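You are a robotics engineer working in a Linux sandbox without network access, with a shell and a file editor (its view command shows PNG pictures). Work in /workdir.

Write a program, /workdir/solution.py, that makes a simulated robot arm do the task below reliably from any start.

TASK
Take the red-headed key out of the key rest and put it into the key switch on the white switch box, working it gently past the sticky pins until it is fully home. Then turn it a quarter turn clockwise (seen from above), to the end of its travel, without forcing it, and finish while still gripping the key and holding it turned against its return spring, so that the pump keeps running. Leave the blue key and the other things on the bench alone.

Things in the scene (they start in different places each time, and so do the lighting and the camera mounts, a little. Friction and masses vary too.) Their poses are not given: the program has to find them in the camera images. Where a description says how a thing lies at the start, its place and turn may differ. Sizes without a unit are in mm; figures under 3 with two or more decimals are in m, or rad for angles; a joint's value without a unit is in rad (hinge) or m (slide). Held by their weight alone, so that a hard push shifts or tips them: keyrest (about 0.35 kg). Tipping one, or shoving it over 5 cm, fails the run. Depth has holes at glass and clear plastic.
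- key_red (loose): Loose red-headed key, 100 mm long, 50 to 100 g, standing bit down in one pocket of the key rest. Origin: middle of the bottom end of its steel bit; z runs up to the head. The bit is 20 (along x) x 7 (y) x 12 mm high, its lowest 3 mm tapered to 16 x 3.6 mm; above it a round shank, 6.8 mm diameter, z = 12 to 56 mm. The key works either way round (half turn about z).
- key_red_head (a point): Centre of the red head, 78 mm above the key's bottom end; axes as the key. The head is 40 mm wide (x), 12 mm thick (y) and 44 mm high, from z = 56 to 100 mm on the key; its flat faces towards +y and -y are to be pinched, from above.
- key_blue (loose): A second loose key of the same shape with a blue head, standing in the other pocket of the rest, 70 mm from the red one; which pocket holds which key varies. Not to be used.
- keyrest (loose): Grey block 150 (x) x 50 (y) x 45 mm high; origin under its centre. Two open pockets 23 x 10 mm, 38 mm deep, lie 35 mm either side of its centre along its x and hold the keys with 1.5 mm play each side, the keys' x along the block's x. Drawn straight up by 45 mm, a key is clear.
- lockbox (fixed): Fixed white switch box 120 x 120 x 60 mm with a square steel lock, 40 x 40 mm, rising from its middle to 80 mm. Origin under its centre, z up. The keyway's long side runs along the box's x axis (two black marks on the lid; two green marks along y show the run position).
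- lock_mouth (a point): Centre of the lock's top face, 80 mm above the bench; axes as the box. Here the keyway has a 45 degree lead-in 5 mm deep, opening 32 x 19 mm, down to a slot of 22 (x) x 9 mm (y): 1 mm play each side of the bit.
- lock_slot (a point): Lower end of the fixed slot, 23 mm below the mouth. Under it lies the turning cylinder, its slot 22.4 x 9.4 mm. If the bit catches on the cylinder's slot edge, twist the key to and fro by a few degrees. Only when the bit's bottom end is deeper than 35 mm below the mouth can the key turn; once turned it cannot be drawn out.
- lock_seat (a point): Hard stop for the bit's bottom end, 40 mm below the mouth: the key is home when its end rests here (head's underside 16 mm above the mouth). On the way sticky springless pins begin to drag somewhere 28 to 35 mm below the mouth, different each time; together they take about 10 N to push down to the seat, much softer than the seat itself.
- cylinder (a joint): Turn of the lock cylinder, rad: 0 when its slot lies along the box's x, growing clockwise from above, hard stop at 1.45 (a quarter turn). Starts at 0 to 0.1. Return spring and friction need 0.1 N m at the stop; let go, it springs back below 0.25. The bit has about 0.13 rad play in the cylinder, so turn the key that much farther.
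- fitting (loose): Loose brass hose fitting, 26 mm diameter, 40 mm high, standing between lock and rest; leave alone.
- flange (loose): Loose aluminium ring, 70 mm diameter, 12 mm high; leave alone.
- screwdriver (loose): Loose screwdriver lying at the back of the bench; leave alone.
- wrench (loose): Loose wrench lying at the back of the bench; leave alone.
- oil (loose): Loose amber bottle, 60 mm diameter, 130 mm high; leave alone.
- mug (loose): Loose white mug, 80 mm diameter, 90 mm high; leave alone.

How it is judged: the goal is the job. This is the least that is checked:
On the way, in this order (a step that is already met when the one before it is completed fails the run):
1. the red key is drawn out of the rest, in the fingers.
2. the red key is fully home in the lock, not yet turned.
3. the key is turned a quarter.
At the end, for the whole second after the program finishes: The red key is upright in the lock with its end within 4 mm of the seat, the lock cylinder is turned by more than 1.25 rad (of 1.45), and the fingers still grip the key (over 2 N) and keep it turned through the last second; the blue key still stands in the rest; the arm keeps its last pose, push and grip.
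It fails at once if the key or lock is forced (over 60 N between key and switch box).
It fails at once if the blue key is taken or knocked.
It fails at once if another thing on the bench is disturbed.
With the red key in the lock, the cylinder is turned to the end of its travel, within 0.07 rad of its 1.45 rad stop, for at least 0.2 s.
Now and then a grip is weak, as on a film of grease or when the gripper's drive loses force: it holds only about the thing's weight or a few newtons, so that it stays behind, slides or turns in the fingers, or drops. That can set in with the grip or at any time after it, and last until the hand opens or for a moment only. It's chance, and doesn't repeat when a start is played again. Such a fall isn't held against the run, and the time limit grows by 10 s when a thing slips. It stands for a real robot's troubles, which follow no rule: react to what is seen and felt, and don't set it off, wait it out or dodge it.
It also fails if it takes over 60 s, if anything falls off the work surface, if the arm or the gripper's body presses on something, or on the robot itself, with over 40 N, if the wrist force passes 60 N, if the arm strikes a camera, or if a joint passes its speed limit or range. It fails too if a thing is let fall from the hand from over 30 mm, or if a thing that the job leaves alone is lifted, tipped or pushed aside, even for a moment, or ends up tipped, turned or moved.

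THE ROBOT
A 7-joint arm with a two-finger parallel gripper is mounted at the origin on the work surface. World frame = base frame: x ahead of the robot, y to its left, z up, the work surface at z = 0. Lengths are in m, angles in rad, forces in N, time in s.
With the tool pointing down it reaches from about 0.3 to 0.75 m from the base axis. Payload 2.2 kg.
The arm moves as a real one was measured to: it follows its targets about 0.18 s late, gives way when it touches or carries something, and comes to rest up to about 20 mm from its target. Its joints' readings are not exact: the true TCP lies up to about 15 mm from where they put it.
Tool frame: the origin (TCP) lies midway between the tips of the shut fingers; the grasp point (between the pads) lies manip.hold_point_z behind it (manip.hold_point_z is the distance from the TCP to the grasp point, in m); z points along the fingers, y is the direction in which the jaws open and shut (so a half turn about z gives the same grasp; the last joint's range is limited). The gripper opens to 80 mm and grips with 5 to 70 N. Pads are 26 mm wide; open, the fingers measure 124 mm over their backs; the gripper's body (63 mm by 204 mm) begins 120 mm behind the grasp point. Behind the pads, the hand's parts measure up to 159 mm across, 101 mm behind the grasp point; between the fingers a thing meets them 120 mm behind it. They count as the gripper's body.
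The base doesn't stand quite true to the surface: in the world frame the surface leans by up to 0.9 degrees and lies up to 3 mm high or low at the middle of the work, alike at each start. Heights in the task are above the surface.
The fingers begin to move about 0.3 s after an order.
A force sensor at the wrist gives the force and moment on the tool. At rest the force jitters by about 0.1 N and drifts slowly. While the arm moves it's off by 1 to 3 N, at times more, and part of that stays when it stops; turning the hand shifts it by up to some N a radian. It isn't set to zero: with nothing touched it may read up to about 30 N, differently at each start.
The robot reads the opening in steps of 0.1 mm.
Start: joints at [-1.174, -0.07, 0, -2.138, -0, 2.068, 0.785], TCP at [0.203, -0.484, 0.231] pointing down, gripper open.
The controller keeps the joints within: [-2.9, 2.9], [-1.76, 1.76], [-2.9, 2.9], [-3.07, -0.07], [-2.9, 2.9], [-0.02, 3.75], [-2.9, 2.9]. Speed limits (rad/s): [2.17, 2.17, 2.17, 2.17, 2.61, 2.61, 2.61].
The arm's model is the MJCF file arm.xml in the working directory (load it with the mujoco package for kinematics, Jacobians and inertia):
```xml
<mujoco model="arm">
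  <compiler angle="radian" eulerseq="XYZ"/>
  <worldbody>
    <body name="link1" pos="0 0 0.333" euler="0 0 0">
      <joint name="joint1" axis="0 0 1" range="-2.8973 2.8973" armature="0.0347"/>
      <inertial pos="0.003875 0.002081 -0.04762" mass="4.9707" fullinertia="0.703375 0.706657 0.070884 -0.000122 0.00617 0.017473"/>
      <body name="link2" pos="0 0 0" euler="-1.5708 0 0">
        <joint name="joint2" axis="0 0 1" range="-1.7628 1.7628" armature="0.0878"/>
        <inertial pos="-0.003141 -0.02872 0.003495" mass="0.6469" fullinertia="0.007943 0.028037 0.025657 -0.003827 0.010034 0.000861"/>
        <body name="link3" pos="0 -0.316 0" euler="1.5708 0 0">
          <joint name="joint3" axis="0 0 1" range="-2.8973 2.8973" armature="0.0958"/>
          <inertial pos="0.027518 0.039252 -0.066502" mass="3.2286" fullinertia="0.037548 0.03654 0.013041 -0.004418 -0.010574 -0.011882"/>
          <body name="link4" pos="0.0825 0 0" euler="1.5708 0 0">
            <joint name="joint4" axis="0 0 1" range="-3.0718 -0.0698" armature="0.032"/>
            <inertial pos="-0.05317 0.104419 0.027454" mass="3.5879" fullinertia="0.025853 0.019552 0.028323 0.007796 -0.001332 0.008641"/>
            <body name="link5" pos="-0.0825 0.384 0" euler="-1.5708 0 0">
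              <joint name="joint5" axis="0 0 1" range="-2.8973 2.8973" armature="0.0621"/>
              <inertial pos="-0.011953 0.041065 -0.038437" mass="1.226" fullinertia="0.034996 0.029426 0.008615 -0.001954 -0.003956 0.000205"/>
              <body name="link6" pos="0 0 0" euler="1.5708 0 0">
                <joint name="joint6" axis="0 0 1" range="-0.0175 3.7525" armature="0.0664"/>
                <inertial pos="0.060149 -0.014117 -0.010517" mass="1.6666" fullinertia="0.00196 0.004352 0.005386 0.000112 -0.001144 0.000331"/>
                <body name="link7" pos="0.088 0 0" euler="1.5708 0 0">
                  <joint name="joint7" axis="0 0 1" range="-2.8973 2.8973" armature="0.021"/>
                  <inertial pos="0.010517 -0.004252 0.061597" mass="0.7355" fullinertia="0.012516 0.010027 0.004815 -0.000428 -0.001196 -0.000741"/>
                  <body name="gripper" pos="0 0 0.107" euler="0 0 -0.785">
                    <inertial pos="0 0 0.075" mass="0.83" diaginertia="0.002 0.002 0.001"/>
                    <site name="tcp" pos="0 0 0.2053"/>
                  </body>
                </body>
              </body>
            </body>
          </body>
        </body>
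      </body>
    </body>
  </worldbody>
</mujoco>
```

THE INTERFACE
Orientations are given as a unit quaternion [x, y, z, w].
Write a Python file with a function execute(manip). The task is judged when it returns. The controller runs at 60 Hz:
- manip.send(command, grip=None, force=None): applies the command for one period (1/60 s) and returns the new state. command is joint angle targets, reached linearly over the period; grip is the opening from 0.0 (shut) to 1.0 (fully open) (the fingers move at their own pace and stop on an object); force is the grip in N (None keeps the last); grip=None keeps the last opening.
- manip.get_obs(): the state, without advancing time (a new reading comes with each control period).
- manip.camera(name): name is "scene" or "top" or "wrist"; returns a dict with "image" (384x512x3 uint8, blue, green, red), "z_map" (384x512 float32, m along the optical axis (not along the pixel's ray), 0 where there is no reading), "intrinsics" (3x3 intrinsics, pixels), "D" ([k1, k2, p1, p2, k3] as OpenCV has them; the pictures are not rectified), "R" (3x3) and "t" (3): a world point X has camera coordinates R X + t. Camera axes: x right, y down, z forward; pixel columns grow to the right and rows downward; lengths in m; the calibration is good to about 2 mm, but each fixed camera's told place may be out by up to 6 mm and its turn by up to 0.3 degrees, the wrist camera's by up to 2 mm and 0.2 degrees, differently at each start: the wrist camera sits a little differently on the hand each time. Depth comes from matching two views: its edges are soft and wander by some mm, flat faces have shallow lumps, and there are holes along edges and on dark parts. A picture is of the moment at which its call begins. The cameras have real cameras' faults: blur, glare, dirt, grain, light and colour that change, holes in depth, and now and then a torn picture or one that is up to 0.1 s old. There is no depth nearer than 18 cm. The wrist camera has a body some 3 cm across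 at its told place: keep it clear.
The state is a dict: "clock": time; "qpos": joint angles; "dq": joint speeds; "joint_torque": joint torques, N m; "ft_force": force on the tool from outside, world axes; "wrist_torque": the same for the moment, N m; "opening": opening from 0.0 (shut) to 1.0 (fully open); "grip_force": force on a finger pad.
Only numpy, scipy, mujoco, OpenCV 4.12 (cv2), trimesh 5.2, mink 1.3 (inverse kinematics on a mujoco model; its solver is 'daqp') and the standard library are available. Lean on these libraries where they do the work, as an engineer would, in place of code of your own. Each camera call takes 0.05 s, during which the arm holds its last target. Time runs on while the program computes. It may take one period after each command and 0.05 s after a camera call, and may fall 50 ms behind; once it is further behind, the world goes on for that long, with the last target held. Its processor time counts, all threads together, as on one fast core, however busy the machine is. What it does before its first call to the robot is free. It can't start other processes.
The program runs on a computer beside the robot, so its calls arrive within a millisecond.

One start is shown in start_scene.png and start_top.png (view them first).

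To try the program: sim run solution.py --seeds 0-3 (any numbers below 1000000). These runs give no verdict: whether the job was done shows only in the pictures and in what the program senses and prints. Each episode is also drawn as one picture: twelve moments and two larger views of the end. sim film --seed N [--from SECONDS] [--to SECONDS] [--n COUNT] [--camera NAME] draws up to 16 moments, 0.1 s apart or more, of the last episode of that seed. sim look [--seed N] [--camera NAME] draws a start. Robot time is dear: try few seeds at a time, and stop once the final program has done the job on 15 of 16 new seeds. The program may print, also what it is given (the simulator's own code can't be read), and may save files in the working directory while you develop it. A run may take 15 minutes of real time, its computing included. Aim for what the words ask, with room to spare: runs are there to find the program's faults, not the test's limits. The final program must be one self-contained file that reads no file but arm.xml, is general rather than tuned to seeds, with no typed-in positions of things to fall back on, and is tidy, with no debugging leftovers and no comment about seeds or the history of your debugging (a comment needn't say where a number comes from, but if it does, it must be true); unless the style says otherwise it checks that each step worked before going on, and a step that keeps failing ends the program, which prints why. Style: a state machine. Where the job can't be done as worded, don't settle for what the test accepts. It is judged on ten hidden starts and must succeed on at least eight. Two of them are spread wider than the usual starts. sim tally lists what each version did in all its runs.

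View /workdir/start_scene.png

View /workdir/start_top.png

```bash
cd /workdir; ls -la; sim --help; nproc; python -V
```

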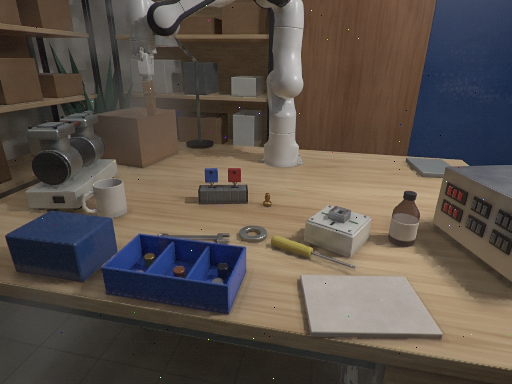

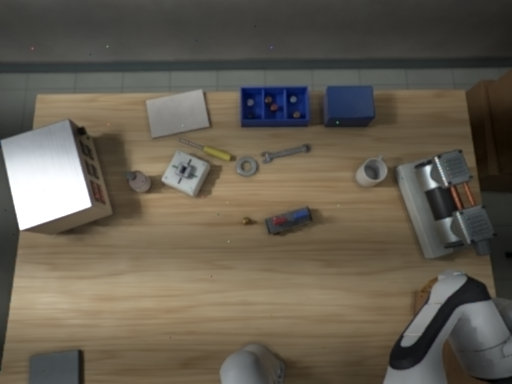

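```text
total 476
drwxr-xr-x  3 agent agent   4096 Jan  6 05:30 .
drwxr-xr-x 23 root  root    4096 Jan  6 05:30 ..
-rw-r--r--  1 agent agent   2540 Jan  1  1970 arm.xml
drwxr-xr-x  2 agent agent   4096 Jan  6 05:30 pics
-rw-r--r--  1 agent agent 269915 Jan  1  1970 start_scene.png
-rw-r--r--  1 agent agent 197549 Jan  1  1970 start_top.png
usage: sim [-h] {run,look,film,tally} ...

positional arguments:
  {run,look,film,tally}

options:
  -h, --help            show this help message and exit
4
Python 3.13.15
```

```bash
cd /workdir; for c in run look film tally; do sim $c --help; done; ls pics; sim tally; sim look --seed 1 --camera wrist; python -c "import matplotlib; print(matplotlib.__version__)"
```

```text
usage: sim run [-h] [--seeds SEEDS] [--film] program

positional arguments:
  program

options:
  -h, --help     show this help message and exit
  --seeds SEEDS
  --film
usage: sim look [-h] [--seed SEED] [--camera CAMERA]

options:
  -h, --help       show this help message and exit
  --seed SEED
  --camera CAMERA
usage: sim film [-h] [--seed SEED] [--from START] [--to STOP] [--n N]
                [--camera CAMERA]

options:
  -h, --help       show this help message and exit
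  --seed SEED
  --from START
  --to STOP
  --n N
  --camera CAMERA
usage: sim tally [-h] [program]

positional arguments:
  program

options:
  -h, --help  show this help message and exit
no runs yet
picture: /workdir/pics/look_1.png
Traceback (most recent call last):
  File "<string>", line 1, in <module>
    import matplotlib; print(matplotlib.__version__)
    ^^^^^^^^^^^^^^^^^
ModuleNotFoundError: No module named 'matplotlib'
```

View /workdir/pics/look_1.png

```bash
cd /workdir; mkdir -p d; cat > probe0.py <<'E'
import numpy as np, pickle, time, os
def execute(manip):
    print([a for a in dir(manip) if not a.startswith('_')], manip.hold_point_z)
    o=manip.get_obs(); print(o)
    D={n:manip.camera(n) for n in ('scene','top','wrist')}
    for n in D: print(n,{k:v for k,v in D[n].items() if k not in('image','z_map')})
    D['obs']=o
    pickle.dump(D,open('d/p0_%d.pkl'%(time.time()*1000%1e8),'wb'))
E
sim run probe0.py --seeds 0-3; ls d
```

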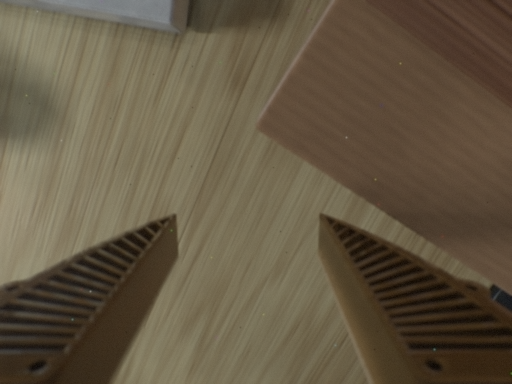

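```text
seed 0: ran (1.45 s)
  peaks (forces smoothed over 0.04 s; joint_speed as a share of its limit): {'wrist_N': 0.05, 'joint_speed': 0.0}
  printed:
    ['Unreachable', 'camera', 'get_obs', 'hold_point_z', 'send'] 0.0189
    {'clock': 0.0, 'qpos': array([-1.17400178e+00, -6.98643851e-02,  3.61110624e-06, -2.14046968e+00,
           -7.31607173e-08,  2.06788229e+00,  7.85003577e-01]), 'dq': array([-0.0027306 , -0.00097257, -0.00189213,  0.00066426,  0.00166789,
            0.00409183,  0.00048707]), 'joint_torque': array([  0.26351493, -28.25023461,   0.25277372,  22.88020623,
             0.56945461,   2.4353974 ,   0.03459048]), 'ft_force': array([  8.24398206,  15.88484392, -26.6096586 ]), 'wrist_torque': array([ 0.47074564, -0.02153618,  0.13113769]), 'grip_force': 0.0, 'opening': 0.9999503105590062}
    scene {'intrinsics': array([[328.04266667,   0.        , 255.5       ],
           [  0.        , 328.04266667, 191.5       ],
           [  0.        ,   0.        ,   1.        ]]), 'D': array([0., 0., 0., 0., 0.]), 'R': array([[-0.23619836,  0.97170204, -0.00234122],
           [ 0.36546397,  0.08660286, -0.92678802],
           [-0.90035905, -0.21976144, -0.37557754]]), 't': array([ 0.1333217 , -0.12911236,  1.42543312])}
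    top {'intrinsics': array([[351.616,   0.   , 255.5  ],
           [  0.   , 351.616, 191.5  ],
           [  0.   ,   0.   ,   1.   ]]), 'D': array([-0.05,  0.06,  0.  ,  0.  ,  0.  ]), 'R': array([[-0.02525927, -0.99963324,  0.00976481],
           [-0.97840907,  0.02271629, -0.20542558],
           [ 0.20512841, -0.01474288, -0.97862402]]), 't': array([-0.00741037,  0.55777279,  1.10693299])}
    wrist {'intrinsics': array([[345.92,   0.  , 256.3 ],
           [  0.  , 345.76, 191.82],
           [  0.  ,   0.  ,   1.  ]]), 'D': array([-0.028 ,  0.0185,  0.    ,  0.    ,  0.    ]), 'R': array([[-9.22458693e-01, -3.86095755e-01,  1.66786075e-04],
           [-3.75201689e-01,  8.96532353e-01,  2.35485527e-01],
           [-9.10694912e-02,  2.17163093e-01, -9.71877842e-01]]), 't': array([-0.00326746,  0.4785677 ,  0.54437386])}
seed 1: ran (1.45 s)
  peaks (forces smoothed over 0.04 s; joint_speed as a share of its limit): {'wrist_N': 0.05, 'joint_speed': 0.0}
  printed:
    ['Unreachable', 'camera', 'get_obs', 'hold_point_z', 'send'] 0.0189
    {'clock': 0.0, 'qpos': array([-1.17399948e+00, -6.98622717e-02,  3.95056063e-07, -2.14047197e+00,
            5.78281927e-07,  2.06788839e+00,  7.84999019e-01]), 'dq': array([-2.31861015e-03,  7.37311643e-05,  3.48302129e-03,  3.10155169e-03,
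            2.02153992e-03,  1.95330660e-03,  1.29422410e-03]), 'joint_torque': array([  0.26766435, -28.21935898,   0.26761676,  22.91696021,
             0.59695823,   2.4472558 ,   0.03410705]), 'ft_force': array([  2.37654253, -15.11502968,  -6.86089257]), 'wrist_torque': array([ 0.02986586, -0.0063332 ,  0.00830711]), 'grip_force': 0.0, 'opening': 0.9999503105590062}
    scene {'intrinsics': array([[328.04266667,   0.        , 255.5       ],
           [  0.        , 328.04266667, 191.5       ],
           [  0.        ,   0.        ,   1.        ]]), 'D': array([0., 0., 0., 0., 0.]), 'R': array([[-0.2012434 ,  0.97953983, -0.00167832],
           [ 0.3409017 ,  0.06843072, -0.93760507],
           [-0.91830666, -0.18925897, -0.34769802]]), 't': array([ 0.10577935, -0.12274652,  1.41729162])}
    top {'intrinsics': array([[351.616,   0.   , 255.5  ],
           [  0.   , 351.616, 191.5  ],
           [  0.   ,   0.   ,   1.   ]]), 'D': array([-0.05,  0.06,  0.  ,  0.  ,  0.  ]), 'R': array([[-0.03981314, -0.99920417,  0.00243775],
           [-0.97626637,  0.03837918, -0.21314553],
           [ 0.21288234, -0.01086589, -0.97701742]]), 't': array([0.01607432, 0.55349951, 1.12692497])}
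    wrist {'intrinsics': array([[345.92,   0.  , 256.3 ],
           [  0.  , 345.76, 191.82],
           [  0.  ,   0.  ,   1.  ]]), 'D': array([-0.028 ,  0.0185,  0.    ,  0.    ,  0.    ]), 'R': array([[-9.22458693e-01, -3.86095755e-01,  1.66786075e-04],
           [-3.75201689e-01,  8.96532353e-01,  2.35485527e-01],
           [-9.10694912e-02,  2.17163093e-01, -9.71877842e-01]]), 't': array([-0.00327034,  0.47856736,  0.54437403])}
seed 2: ran (1.45 s)
  peaks (forces smoothed over 0.04 s; joint_speed as a share of its limit): {'wrist_N': 0.05, 'joint_speed': 0.0}
  printed:
    ['Unreachable', 'camera', 'get_obs', 'hold_point_z', 'send'] 0.0189
    {'clock': 0.0, 'qpos': array([-1.17399637e+00, -6.98621927e-02,  1.87824111e-06, -2.14046989e+00,
           -1.93069081e-06,  2.06789024e+00,  7.85000556e-01]), 'dq': array([ 0.00184301,  0.00119782,  0.00212953, -0.00138967,  0.00167375,
            0.00051576,  0.00042334]), 'joint_torque': array([ 2.62957923e-01, -2.82476993e+01,  2.21470683e-01,  2.28798694e+01,
            5.77913316e-01,  2.43749288e+00,  1.19360355e-03]), 'ft_force': array([ -0.61602442,  -5.7831626 , -22.82811701]), 'wrist_torque': array([ 0.16231672, -0.33353123,  0.07883864]), 'grip_force': 0.0, 'opening': 0.9999503105590062}
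    scene {'intrinsics': array([[328.04266667,   0.        , 255.5       ],
           [  0.        , 328.04266667, 191.5       ],
           [  0.        ,   0.        ,   1.        ]]), 'D': array([0., 0., 0., 0., 0.]), 'R': array([[-0.24633986,  0.96864608, -0.03227129],
           [ 0.361118  ,  0.06083568, -0.93053362],
           [-0.8993945 , -0.24088126, -0.36478179]]), 't': array([ 0.15865275, -0.13733601,  1.43721435])}
    top {'intrinsics': array([[351.616,   0.   , 255.5  ],
           [  0.   , 351.616, 191.5  ],
           [  0.   ,   0.   ,   1.   ]]), 'D': array([-0.05,  0.06,  0.  ,  0.  ,  0.  ]), 'R': array([[-0.10311714, -0.99455836,  0.01484993],
           [-0.97259496,  0.09768965, -0.21098761],
           [ 0.20838881, -0.0361994 , -0.97737593]]), 't': array([0.03800352, 0.55989195, 1.13204621])}
    wrist {'intrinsics': array([[345.92,   0.  , 256.3 ],
           [  0.  , 345.76, 191.82],
           [  0.  ,   0.  ,   1.  ]]), 'D': array([-0.028 ,  0.0185,  0.    ,  0.    ,  0.    ]), 'R': array([[-9.22458693e-01, -3.86095755e-01,  1.66786075e-04],
           [-3.75201689e-01,  8.96532353e-01,  2.35485527e-01],
           [-9.10694912e-02,  2.17163093e-01, -9.71877842e-01]]), 't': array([-0.00327308,  0.47856843,  0.54437431])}
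seed 3: ran (1.45 s)
  peaks (forces smoothed over 0.04 s; joint_speed as a share of its limit): {'wrist_N': 0.05, 'joint_speed': 0.0}
  printed:
    ['Unreachable', 'camera', 'get_obs', 'hold_point_z', 'send'] 0.0189
    {'clock': 0.0, 'qpos': array([-1.17399861e+00, -6.98626077e-02, -4.25069822e-07, -2.14047015e+00,
            3.68203705e-06,  2.06788717e+00,  7.85001283e-01]), 'dq': array([ 3.72391666e-04,  1.75385701e-03, -1.14838602e-04, -7.33704308e-04,
            3.08797031e-04, -1.89944857e-03,  5.59328408e-05]), 'joint_torque': array([  0.29430474, -28.23451435,   0.23759051,  22.85167219,
             0.57711061,   2.45541388,   0.04055093]), 'ft_force': array([ 7.48908323, -0.03407293,  0.69165087]), 'wrist_torque': array([-0.00798701, -0.10204043,  0.05234061]), 'grip_force': 0.0, 'opening': 0.9999503105590062}
    scene {'intrinsics': array([[328.04266667,   0.        , 255.5       ],
           [  0.        , 328.04266667, 191.5       ],
           [  0.        ,   0.        ,   1.        ]]), 'D': array([0., 0., 0., 0., 0.]), 'R': array([[-0.23201091,  0.97255394, -0.0176003 ],
           [ 0.36260733,  0.06968489, -0.92933306],
           [-0.90260006, -0.2219974 , -0.36882284]]), 't': array([ 0.14703213, -0.13894019,  1.43589398])}
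    top {'intrinsics': array([[351.616,   0.   , 255.5  ],
           [  0.   , 351.616, 191.5  ],
           [  0.   ,   0.   ,   1.   ]]), 'D': array([-0.05,  0.06,  0.  ,  0.  ,  0.  ]), 'R': array([[ 0.0230335 , -0.99971839,  0.00571006],
           [-0.98365417, -0.02368294, -0.17850375],
           [ 0.17858871, -0.00150516, -0.98392266]]), 't': array([-0.00720295,  0.53912006,  1.1471995 ])}
    wrist {'intrinsics': array([[345.92,   0.  , 256.3 ],
           [  0.  , 345.76, 191.82],
           [  0.  ,   0.  ,   1.  ]]), 'D': array([-0.028 ,  0.0185,  0.    ,  0.    ,  0.    ]), 'R': array([[-9.22458693e-01, -3.86095755e-01,  1.66786075e-04],
           [-3.75201689e-01,  8.96532353e-01,  2.35485527e-01],
           [-9.10694912e-02,  2.17163093e-01, -9.71877842e-01]]), 't': array([-0.00326903,  0.47856719,  0.54437392])}
4 run
p0_13481783.pkl
p0_13482016.pkl
p0_13482422.pkl
p0_13482454.pkl
```

```bash
cd /workdir; cat > v.py <<'E'
import numpy as np, cv2, pickle, glob, mujoco
fs=sorted(glob.glob('d/p0_*'))
rows=[]
for f in fs:
    D=pickle.load(open(f,'rb'))
    r=[]
    for n in('scene','top'):
        r.append(D[n]['image'])
    z=D['top']['z_map']; r.append(cv2.applyColorMap(np.clip((z-0.9)/0.4*255,0,255).astype('u1'),cv2.COLORMAP_TURBO))
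    rows.append(np.hstack(r))
cv2.imwrite('d/a.png',np.vstack(rows))
m=mujoco.MjModel.from_xml_path('arm.xml');d=mujoco.MjData(m)
d.qpos[:]=D['obs']['qpos'];mujoco.mj_kinematics(m,d)
p=d.site_xpos[0];R=d.site_xmat[0].reshape(3,3)
c=D['wrist'];print(p,R)
print(R.T@(-c['R'].T@c['t']-p),R.T@c['R'].T)
z=c['z_map']
cv2.imwrite('d/b.png',np.hstack([c['image'],cv2.applyColorMap(np.clip((z-0.1)/0.5*255,0,255).astype('u1'),cv2.COLORMAP_TURBO)]))
E
python v.py
```

View /workdir/d/a.png

View /workdir/d/b.png

```text
[ 0.20249723 -0.48324469  0.2298223 ] [[ 3.86470036e-01 -9.22301371e-01 -1.04514608e-03]
 [-9.22297960e-01 -3.86471449e-01  2.50844139e-03]
 [-2.71745805e-03 -5.50133870e-06 -9.99996308e-01]]
[ 0.06883715  0.00344746 -0.1867354 ] [[-4.07770347e-04 -9.72514092e-01 -2.32843670e-01]
 [ 9.99999902e-01 -4.36420610e-04  7.15281877e-05]
 [-1.71179947e-04 -2.32843618e-01  9.72514175e-01]]
```

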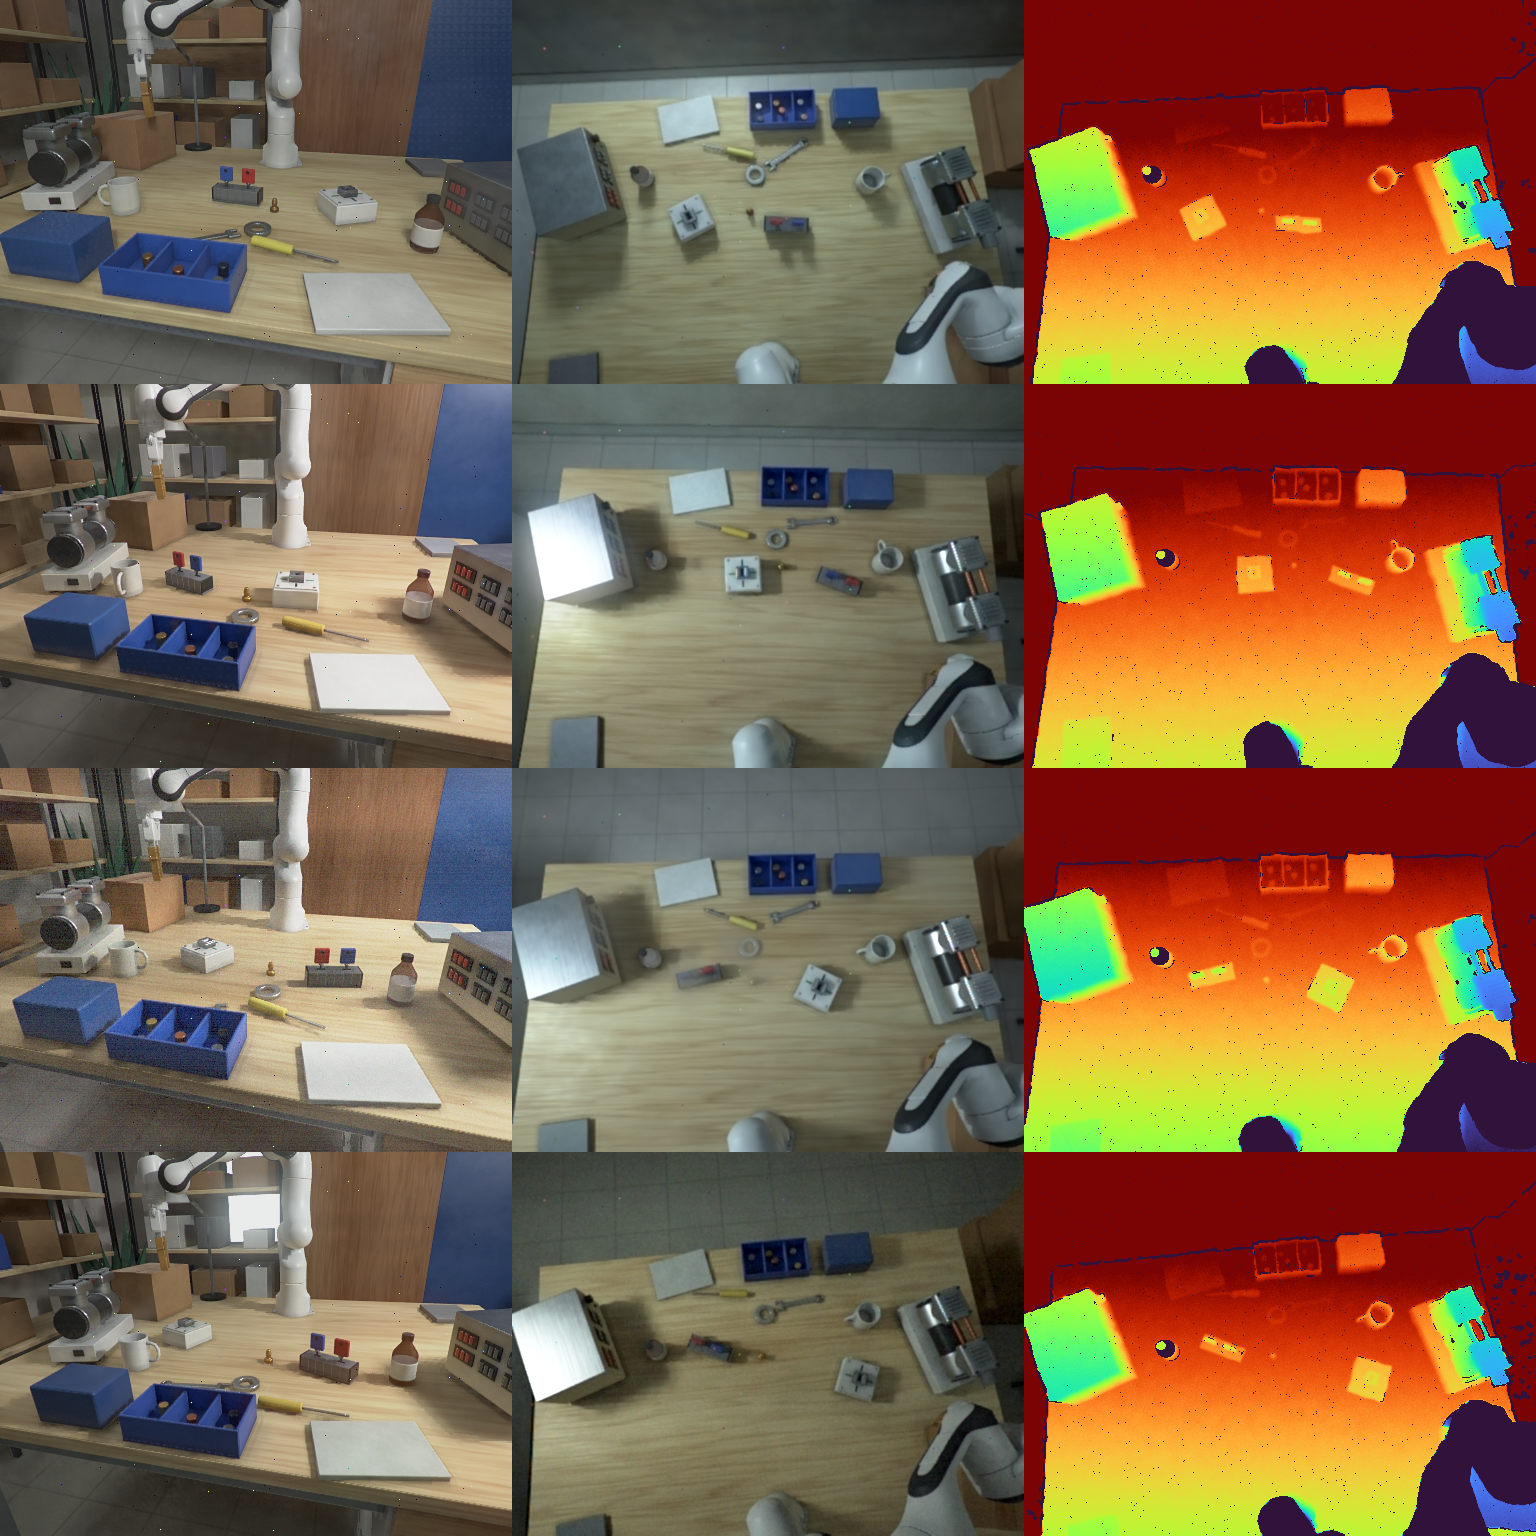

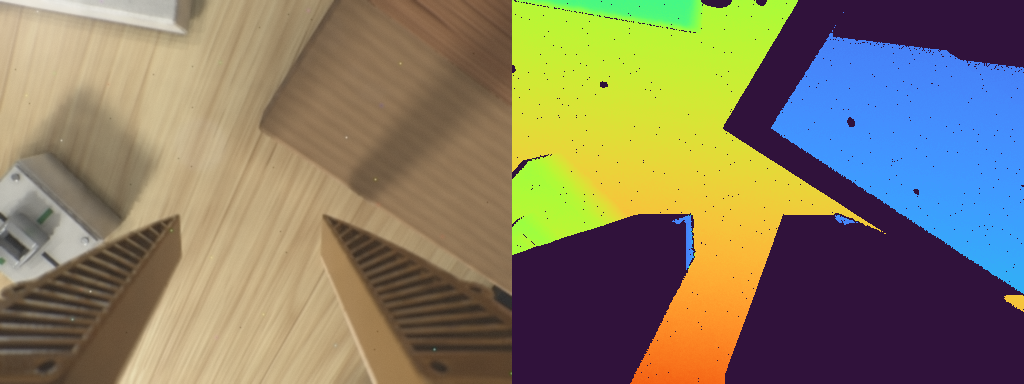

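```bash
cd /workdir; cat > v.py <<'E'
import numpy as np, cv2, pickle, glob
def cloud(c):
    h,w=c['z_map'].shape
    uv=np.stack(np.meshgrid(np.arange(w),np.arange(h)),-1).reshape(-1,1,2).astype('f4')
    xy=cv2.undistortPoints(uv,c['intrinsics'],c['D']).reshape(h,w,2)
    P=np.dstack([xy,np.ones((h,w))])*c['z_map'][...,None]
    return (P-c['t'])@c['R']
rows=[]
for f in sorted(glob.glob('d/p0_*')):
    D=pickle.load(open(f,'rb'));c=D['top'];P=cloud(c)
    ok=(c['z_map']>0)&(abs(P[...,2])<0.02)&(P[...,0]>.2)&(P[...,0]<.7)&(abs(P[...,1])<.4)
    Q=P[ok];co=np.linalg.lstsq(np.c_[Q[:,:2],np.ones(len(Q))],Q[:,2],rcond=None)[0]
    H=P[...,2]-P[...,:2]@co[:2]-co[2];print(co,H[ok].std(), P[215,260],P[215,180])
    s=np.s_[150:260,110:390]
    a=cv2.resize(c['image'][s],None,fx=3,fy=3,interpolation=cv2.INTER_CUBIC)
    b=cv2.resize(cv2.applyColorMap(np.clip(H[s]/.13*255,0,255).astype('u1'),cv2.COLORMAP_TURBO),None,fx=3,fy=3,interpolation=0)
    rows.append(np.hstack([a,b]))
cv2.imwrite('d/a.png',np.vstack(rows))
E
python v.py
```

View /workdir/d/a.png

```text
[-0.00516911 -0.00645833 -0.00259248] 0.003437098242024955 [ 0.47973507 -0.01854708  0.01530974] [0.48097099 0.24540074 0.0757239 ]
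[-0.00492139 -0.01594602  0.00751709] 0.0028929617305216895 [ 0.46439094 -0.01219637  0.0033134 ] [4.57942330e-01 2.67832651e-01 1.11161739e-04]
[-0.00493235 -0.01027679  0.00626826] 0.0028897517528037532 [ 0.48604341 -0.03503683  0.00521388] [0.48648879 0.23019384 0.04576423]
[-0.00096872 -0.01161088  0.00597877] 0.0028481618155701293 [ 0.48689533 -0.02795578  0.00742629] [0.5156258  0.25044999 0.00296652]
```

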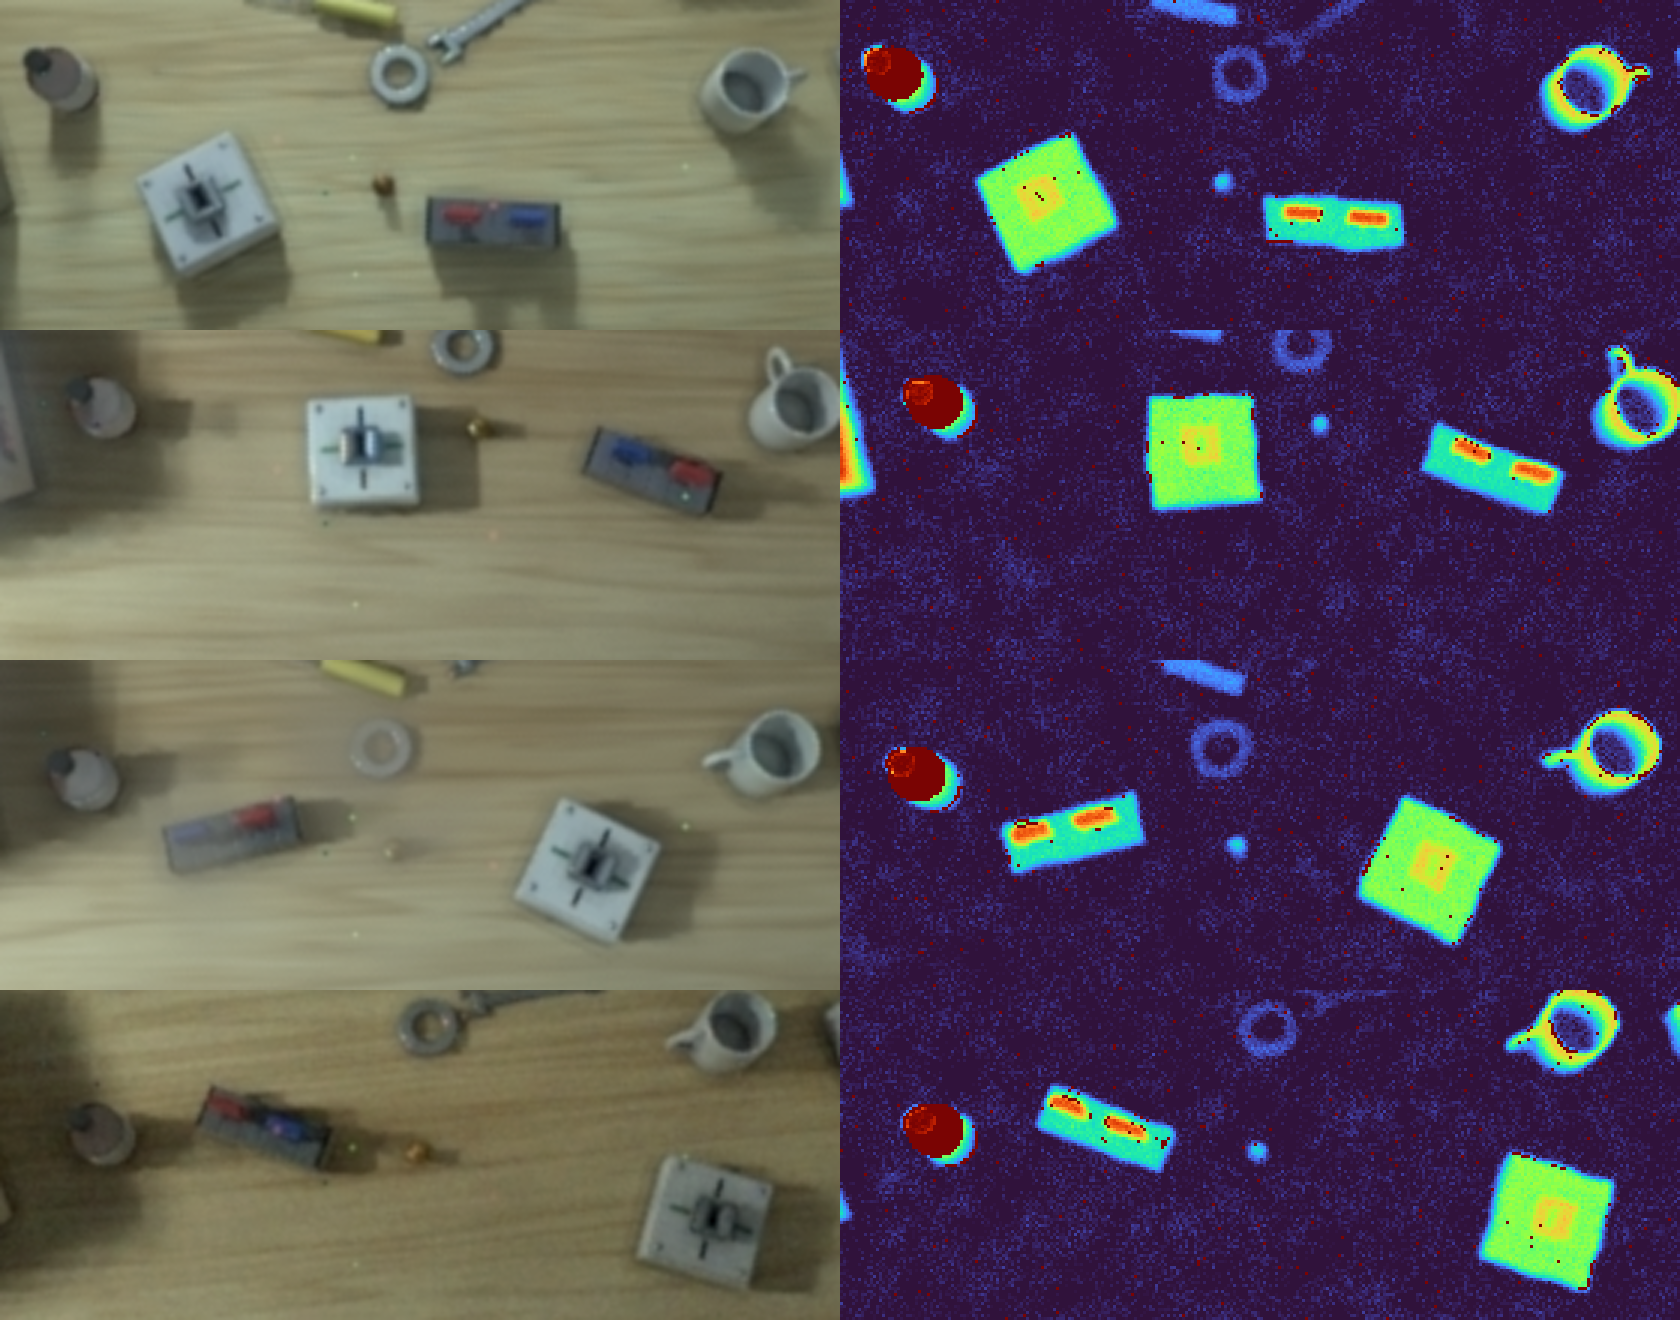

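```bash
cd /workdir; cat > base.py <<'E'
import numpy as np, cv2, mujoco, mink, pickle, time
from scipy.spatial.transform import Rotation as Rot
from scipy import ndimage
DT=1/60
def cloud(c):
    h,w=c['z_map'].shape
    uv=np.stack(np.meshgrid(np.arange(w),np.arange(h)),-1).reshape(-1,1,2).astype('f4')
    xy=cv2.undistortPoints(uv,c['intrinsics'],c['D']).reshape(h,w,2)
    P=np.dstack([xy,np.ones((h,w))])*c['z_map'][...,None]
    return (P-c['t'])@c['R']
def coarse(c):
    P=cloud(c);r=np.hypot(P[...,0],P[...,1]);val=(c['z_map']>0)&(r>.25)&(r<.85)&(P[...,0]>0)
    ok=val&(abs(P[...,2])<0.02)
    Q=P[ok];co=np.linalg.lstsq(np.c_[Q[:,:2],np.ones(len(Q))],Q[:,2],rcond=None)[0]
    H=P[...,2]-P[...,:2]@co[:2]-co[2]
    lab,n=ndimage.label(val&(H>.03));out={}
    for i in range(1,n+1):
        m=lab==i
        if m.sum()<200 or np.percentile(H[m],98)>.125: continue
        (cx,cy),(a,b),an=cv2.minAreaRect(P[m&(H<.07)][:,:2].astype('f4'));an=np.radians(an)
        if a<b:a,b,an=b,a,an+np.pi/2
        if abs(a-.125)<.015 and abs(b-.125)<.015: out['box']=(cx,cy,(an+np.pi/4)%(np.pi/2)-np.pi/4)
        if abs(a-.155)<.015 and abs(b-.055)<.015:
            an%=np.pi;u=np.array([np.cos(an),np.sin(an)]);k=m&(H>.085);s=(P[k][:,:2]-[cx,cy])@u
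            col=c['image'][k].astype(float);red=col[:,2]-col[:,0]
            sg=1 if red[s>0].mean()>red[s<0].mean() else -1
            out['key']=(cx+sg*.035*u[0],cy+sg*.035*u[1],an)
    return out
def down(y): return Rot.from_euler('z',y).as_matrix()@np.diag([1.,-1,-1])
class Arm:
    def __init__(s,manip):
        s.m=mujoco.MjModel.from_xml_path('arm.xml');s.d=mujoco.MjData(s.m);s.manip=manip
        s.o=manip.get_obs();s.q=s.o['qpos'].copy();s.log=[];s.off=np.zeros(7);s.hist=[s.q.copy()]*11;s.ki=0;s.tag=''
    def fk(s,q):
        s.d.qpos[:]=q;mujoco.mj_kinematics(s.m,s.d);return s.d.site_xpos[0].copy(),s.d.site_xmat[0].reshape(3,3).copy()
    def ik(s,p,R,q):
        q=q.copy()
        for i in range(30):
            p0,R0=s.fk(q);mujoco.mj_comPos(s.m,s.d);J=np.zeros((6,7));mujoco.mj_jacSite(s.m,s.d,J[:3],J[3:],0)
            e=np.r_[p-p0,Rot.from_matrix(R@R0.T).as_rotvec()]
            if abs(e).max()<1e-6:break
            J[:,2]=0;dq=np.linalg.lstsq(J,e,rcond=1e-4)[0];q+=dq*min(1,.4/abs(dq).max())
        return q
    def step(s,q,**k):
        s.q=q;s.hist=s.hist[1:]+[q];s.off+=s.ki*DT*(s.hist[0]-s.o['qpos'])
        s.o=s.manip.send(q+s.off,**k);s.log.append(dict(s.o,ref=q,cmd=q+s.off,tag=s.tag))
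    def hold(s,T,**k):
        for i in range(int(T*60)):s.step(s.q,**k)
    def jmove(s,q,T):
        q0=s.q
        for t in np.linspace(0,1,int(T*60)+1)[1:]: s.step(q0+(q-q0)*(10*t**3-15*t**4+6*t**5))
    def move(s,p,y,T):
        q=s.q.copy();q[0]=np.arctan2(p[1],p[0]);q[6]=.785+q[0]-y
        s.jmove(s.ik(np.array(p),down(y),q),T)
    def lin(s,dp,T):
        p,R=s.fk(s.q)
        for t in np.linspace(0,1,int(T*60)+1)[1:]: s.step(s.ik(p+t*np.array(dp),R,s.q))
E
cat base.py > probe1.py; cat >> probe1.py <<'E'
def execute(manip):
    a=Arm(manip);c=coarse(manip.camera('top'));print(c);pics=[]
    def pic(n): pics.append((n,manip.camera('wrist'),a.o,manip.camera('scene')))
    bx,by,ba=c['box'];kx,ky,ka=c['key']
    a.tag='go';a.move([bx,by,.22],ba,2.5);a.hold(1.2);pic('box22')
    a.tag='ramp'
    for v in np.eye(3):
        a.lin(v*.025,1.2);a.hold(.4);a.lin(-v*.025,1.2);a.hold(.4)
    a.tag='int';a.ki=2;a.hold(1.5)
    a.move([bx,by,.16],ba,1);a.hold(1.5);pic('box16')
    a.move([bx,by,.11],ba,1);a.hold(1.5);pic('box11')
    a.move([bx,by,.2],ba,1);a.move([kx,ky,.2],ka,2);a.hold(1.5);pic('key20')
    a.move([kx,ky,.14],ka,1);a.hold(1.5);pic('key14')
    a.move([kx,ky,.08],ka,1);a.hold(1.5);pic('key08')
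    a.tag='grip';a.hold(1.5,grip=0.,force=40);pic('grip')
    a.tag='lift';a.lin([0,0,.1],2);a.hold(1);pic('lift')
    a.move([bx,by,.18],ba,2);a.hold(1.5);pic('over')
    a.tag='back';a.move([kx,ky,.18],ka,2);a.hold(.5)
    pickle.dump((c,pics,a.log),open('d/p1_%d.pkl'%(bx*1e4),'wb'))
E
sim run probe1.py --seeds 0,2; ls d
```

```text
seed 0: ran (42.1 s, 0.05 s of it while the program computed)
  peaks (forces smoothed over 0.04 s; joint_speed as a share of its limit): {'wrist_N': 2.05, 'joint_speed': 0.6}
  printed:
    {'key': (np.float64(0.521794893643426), np.float64(0.17497791589134326), np.float64(1.8243349883667836)), 'box': (0.46283435821533203, -0.18670086562633514, np.float64(-0.5227965648989397))}
seed 2: ran (42.14 s, 0.09 s of it while the program computed)
  peaks (forces smoothed over 0.04 s; joint_speed as a share of its limit): {'wrist_N': 2.66, 'joint_speed': 0.45}
  printed:
    {'key': (np.float64(0.5871531487365093), np.float64(0.2102731210626643), np.float64(1.126525929535115)), 'box': (0.41423559188842773, -0.30901825428009033, np.float64(-0.4197626573283273))}
seed 0 drawn, picture: /workdir/pics/film_6_0.png
seed 2 drawn, picture: /workdir/pics/film_6_2.png
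2 run
a.png
b.png
p0_13481783.pkl
p0_13482016.pkl
p0_13482422.pkl
p0_13482454.pkl
p1_4142.pkl
p1_4628.pkl
```

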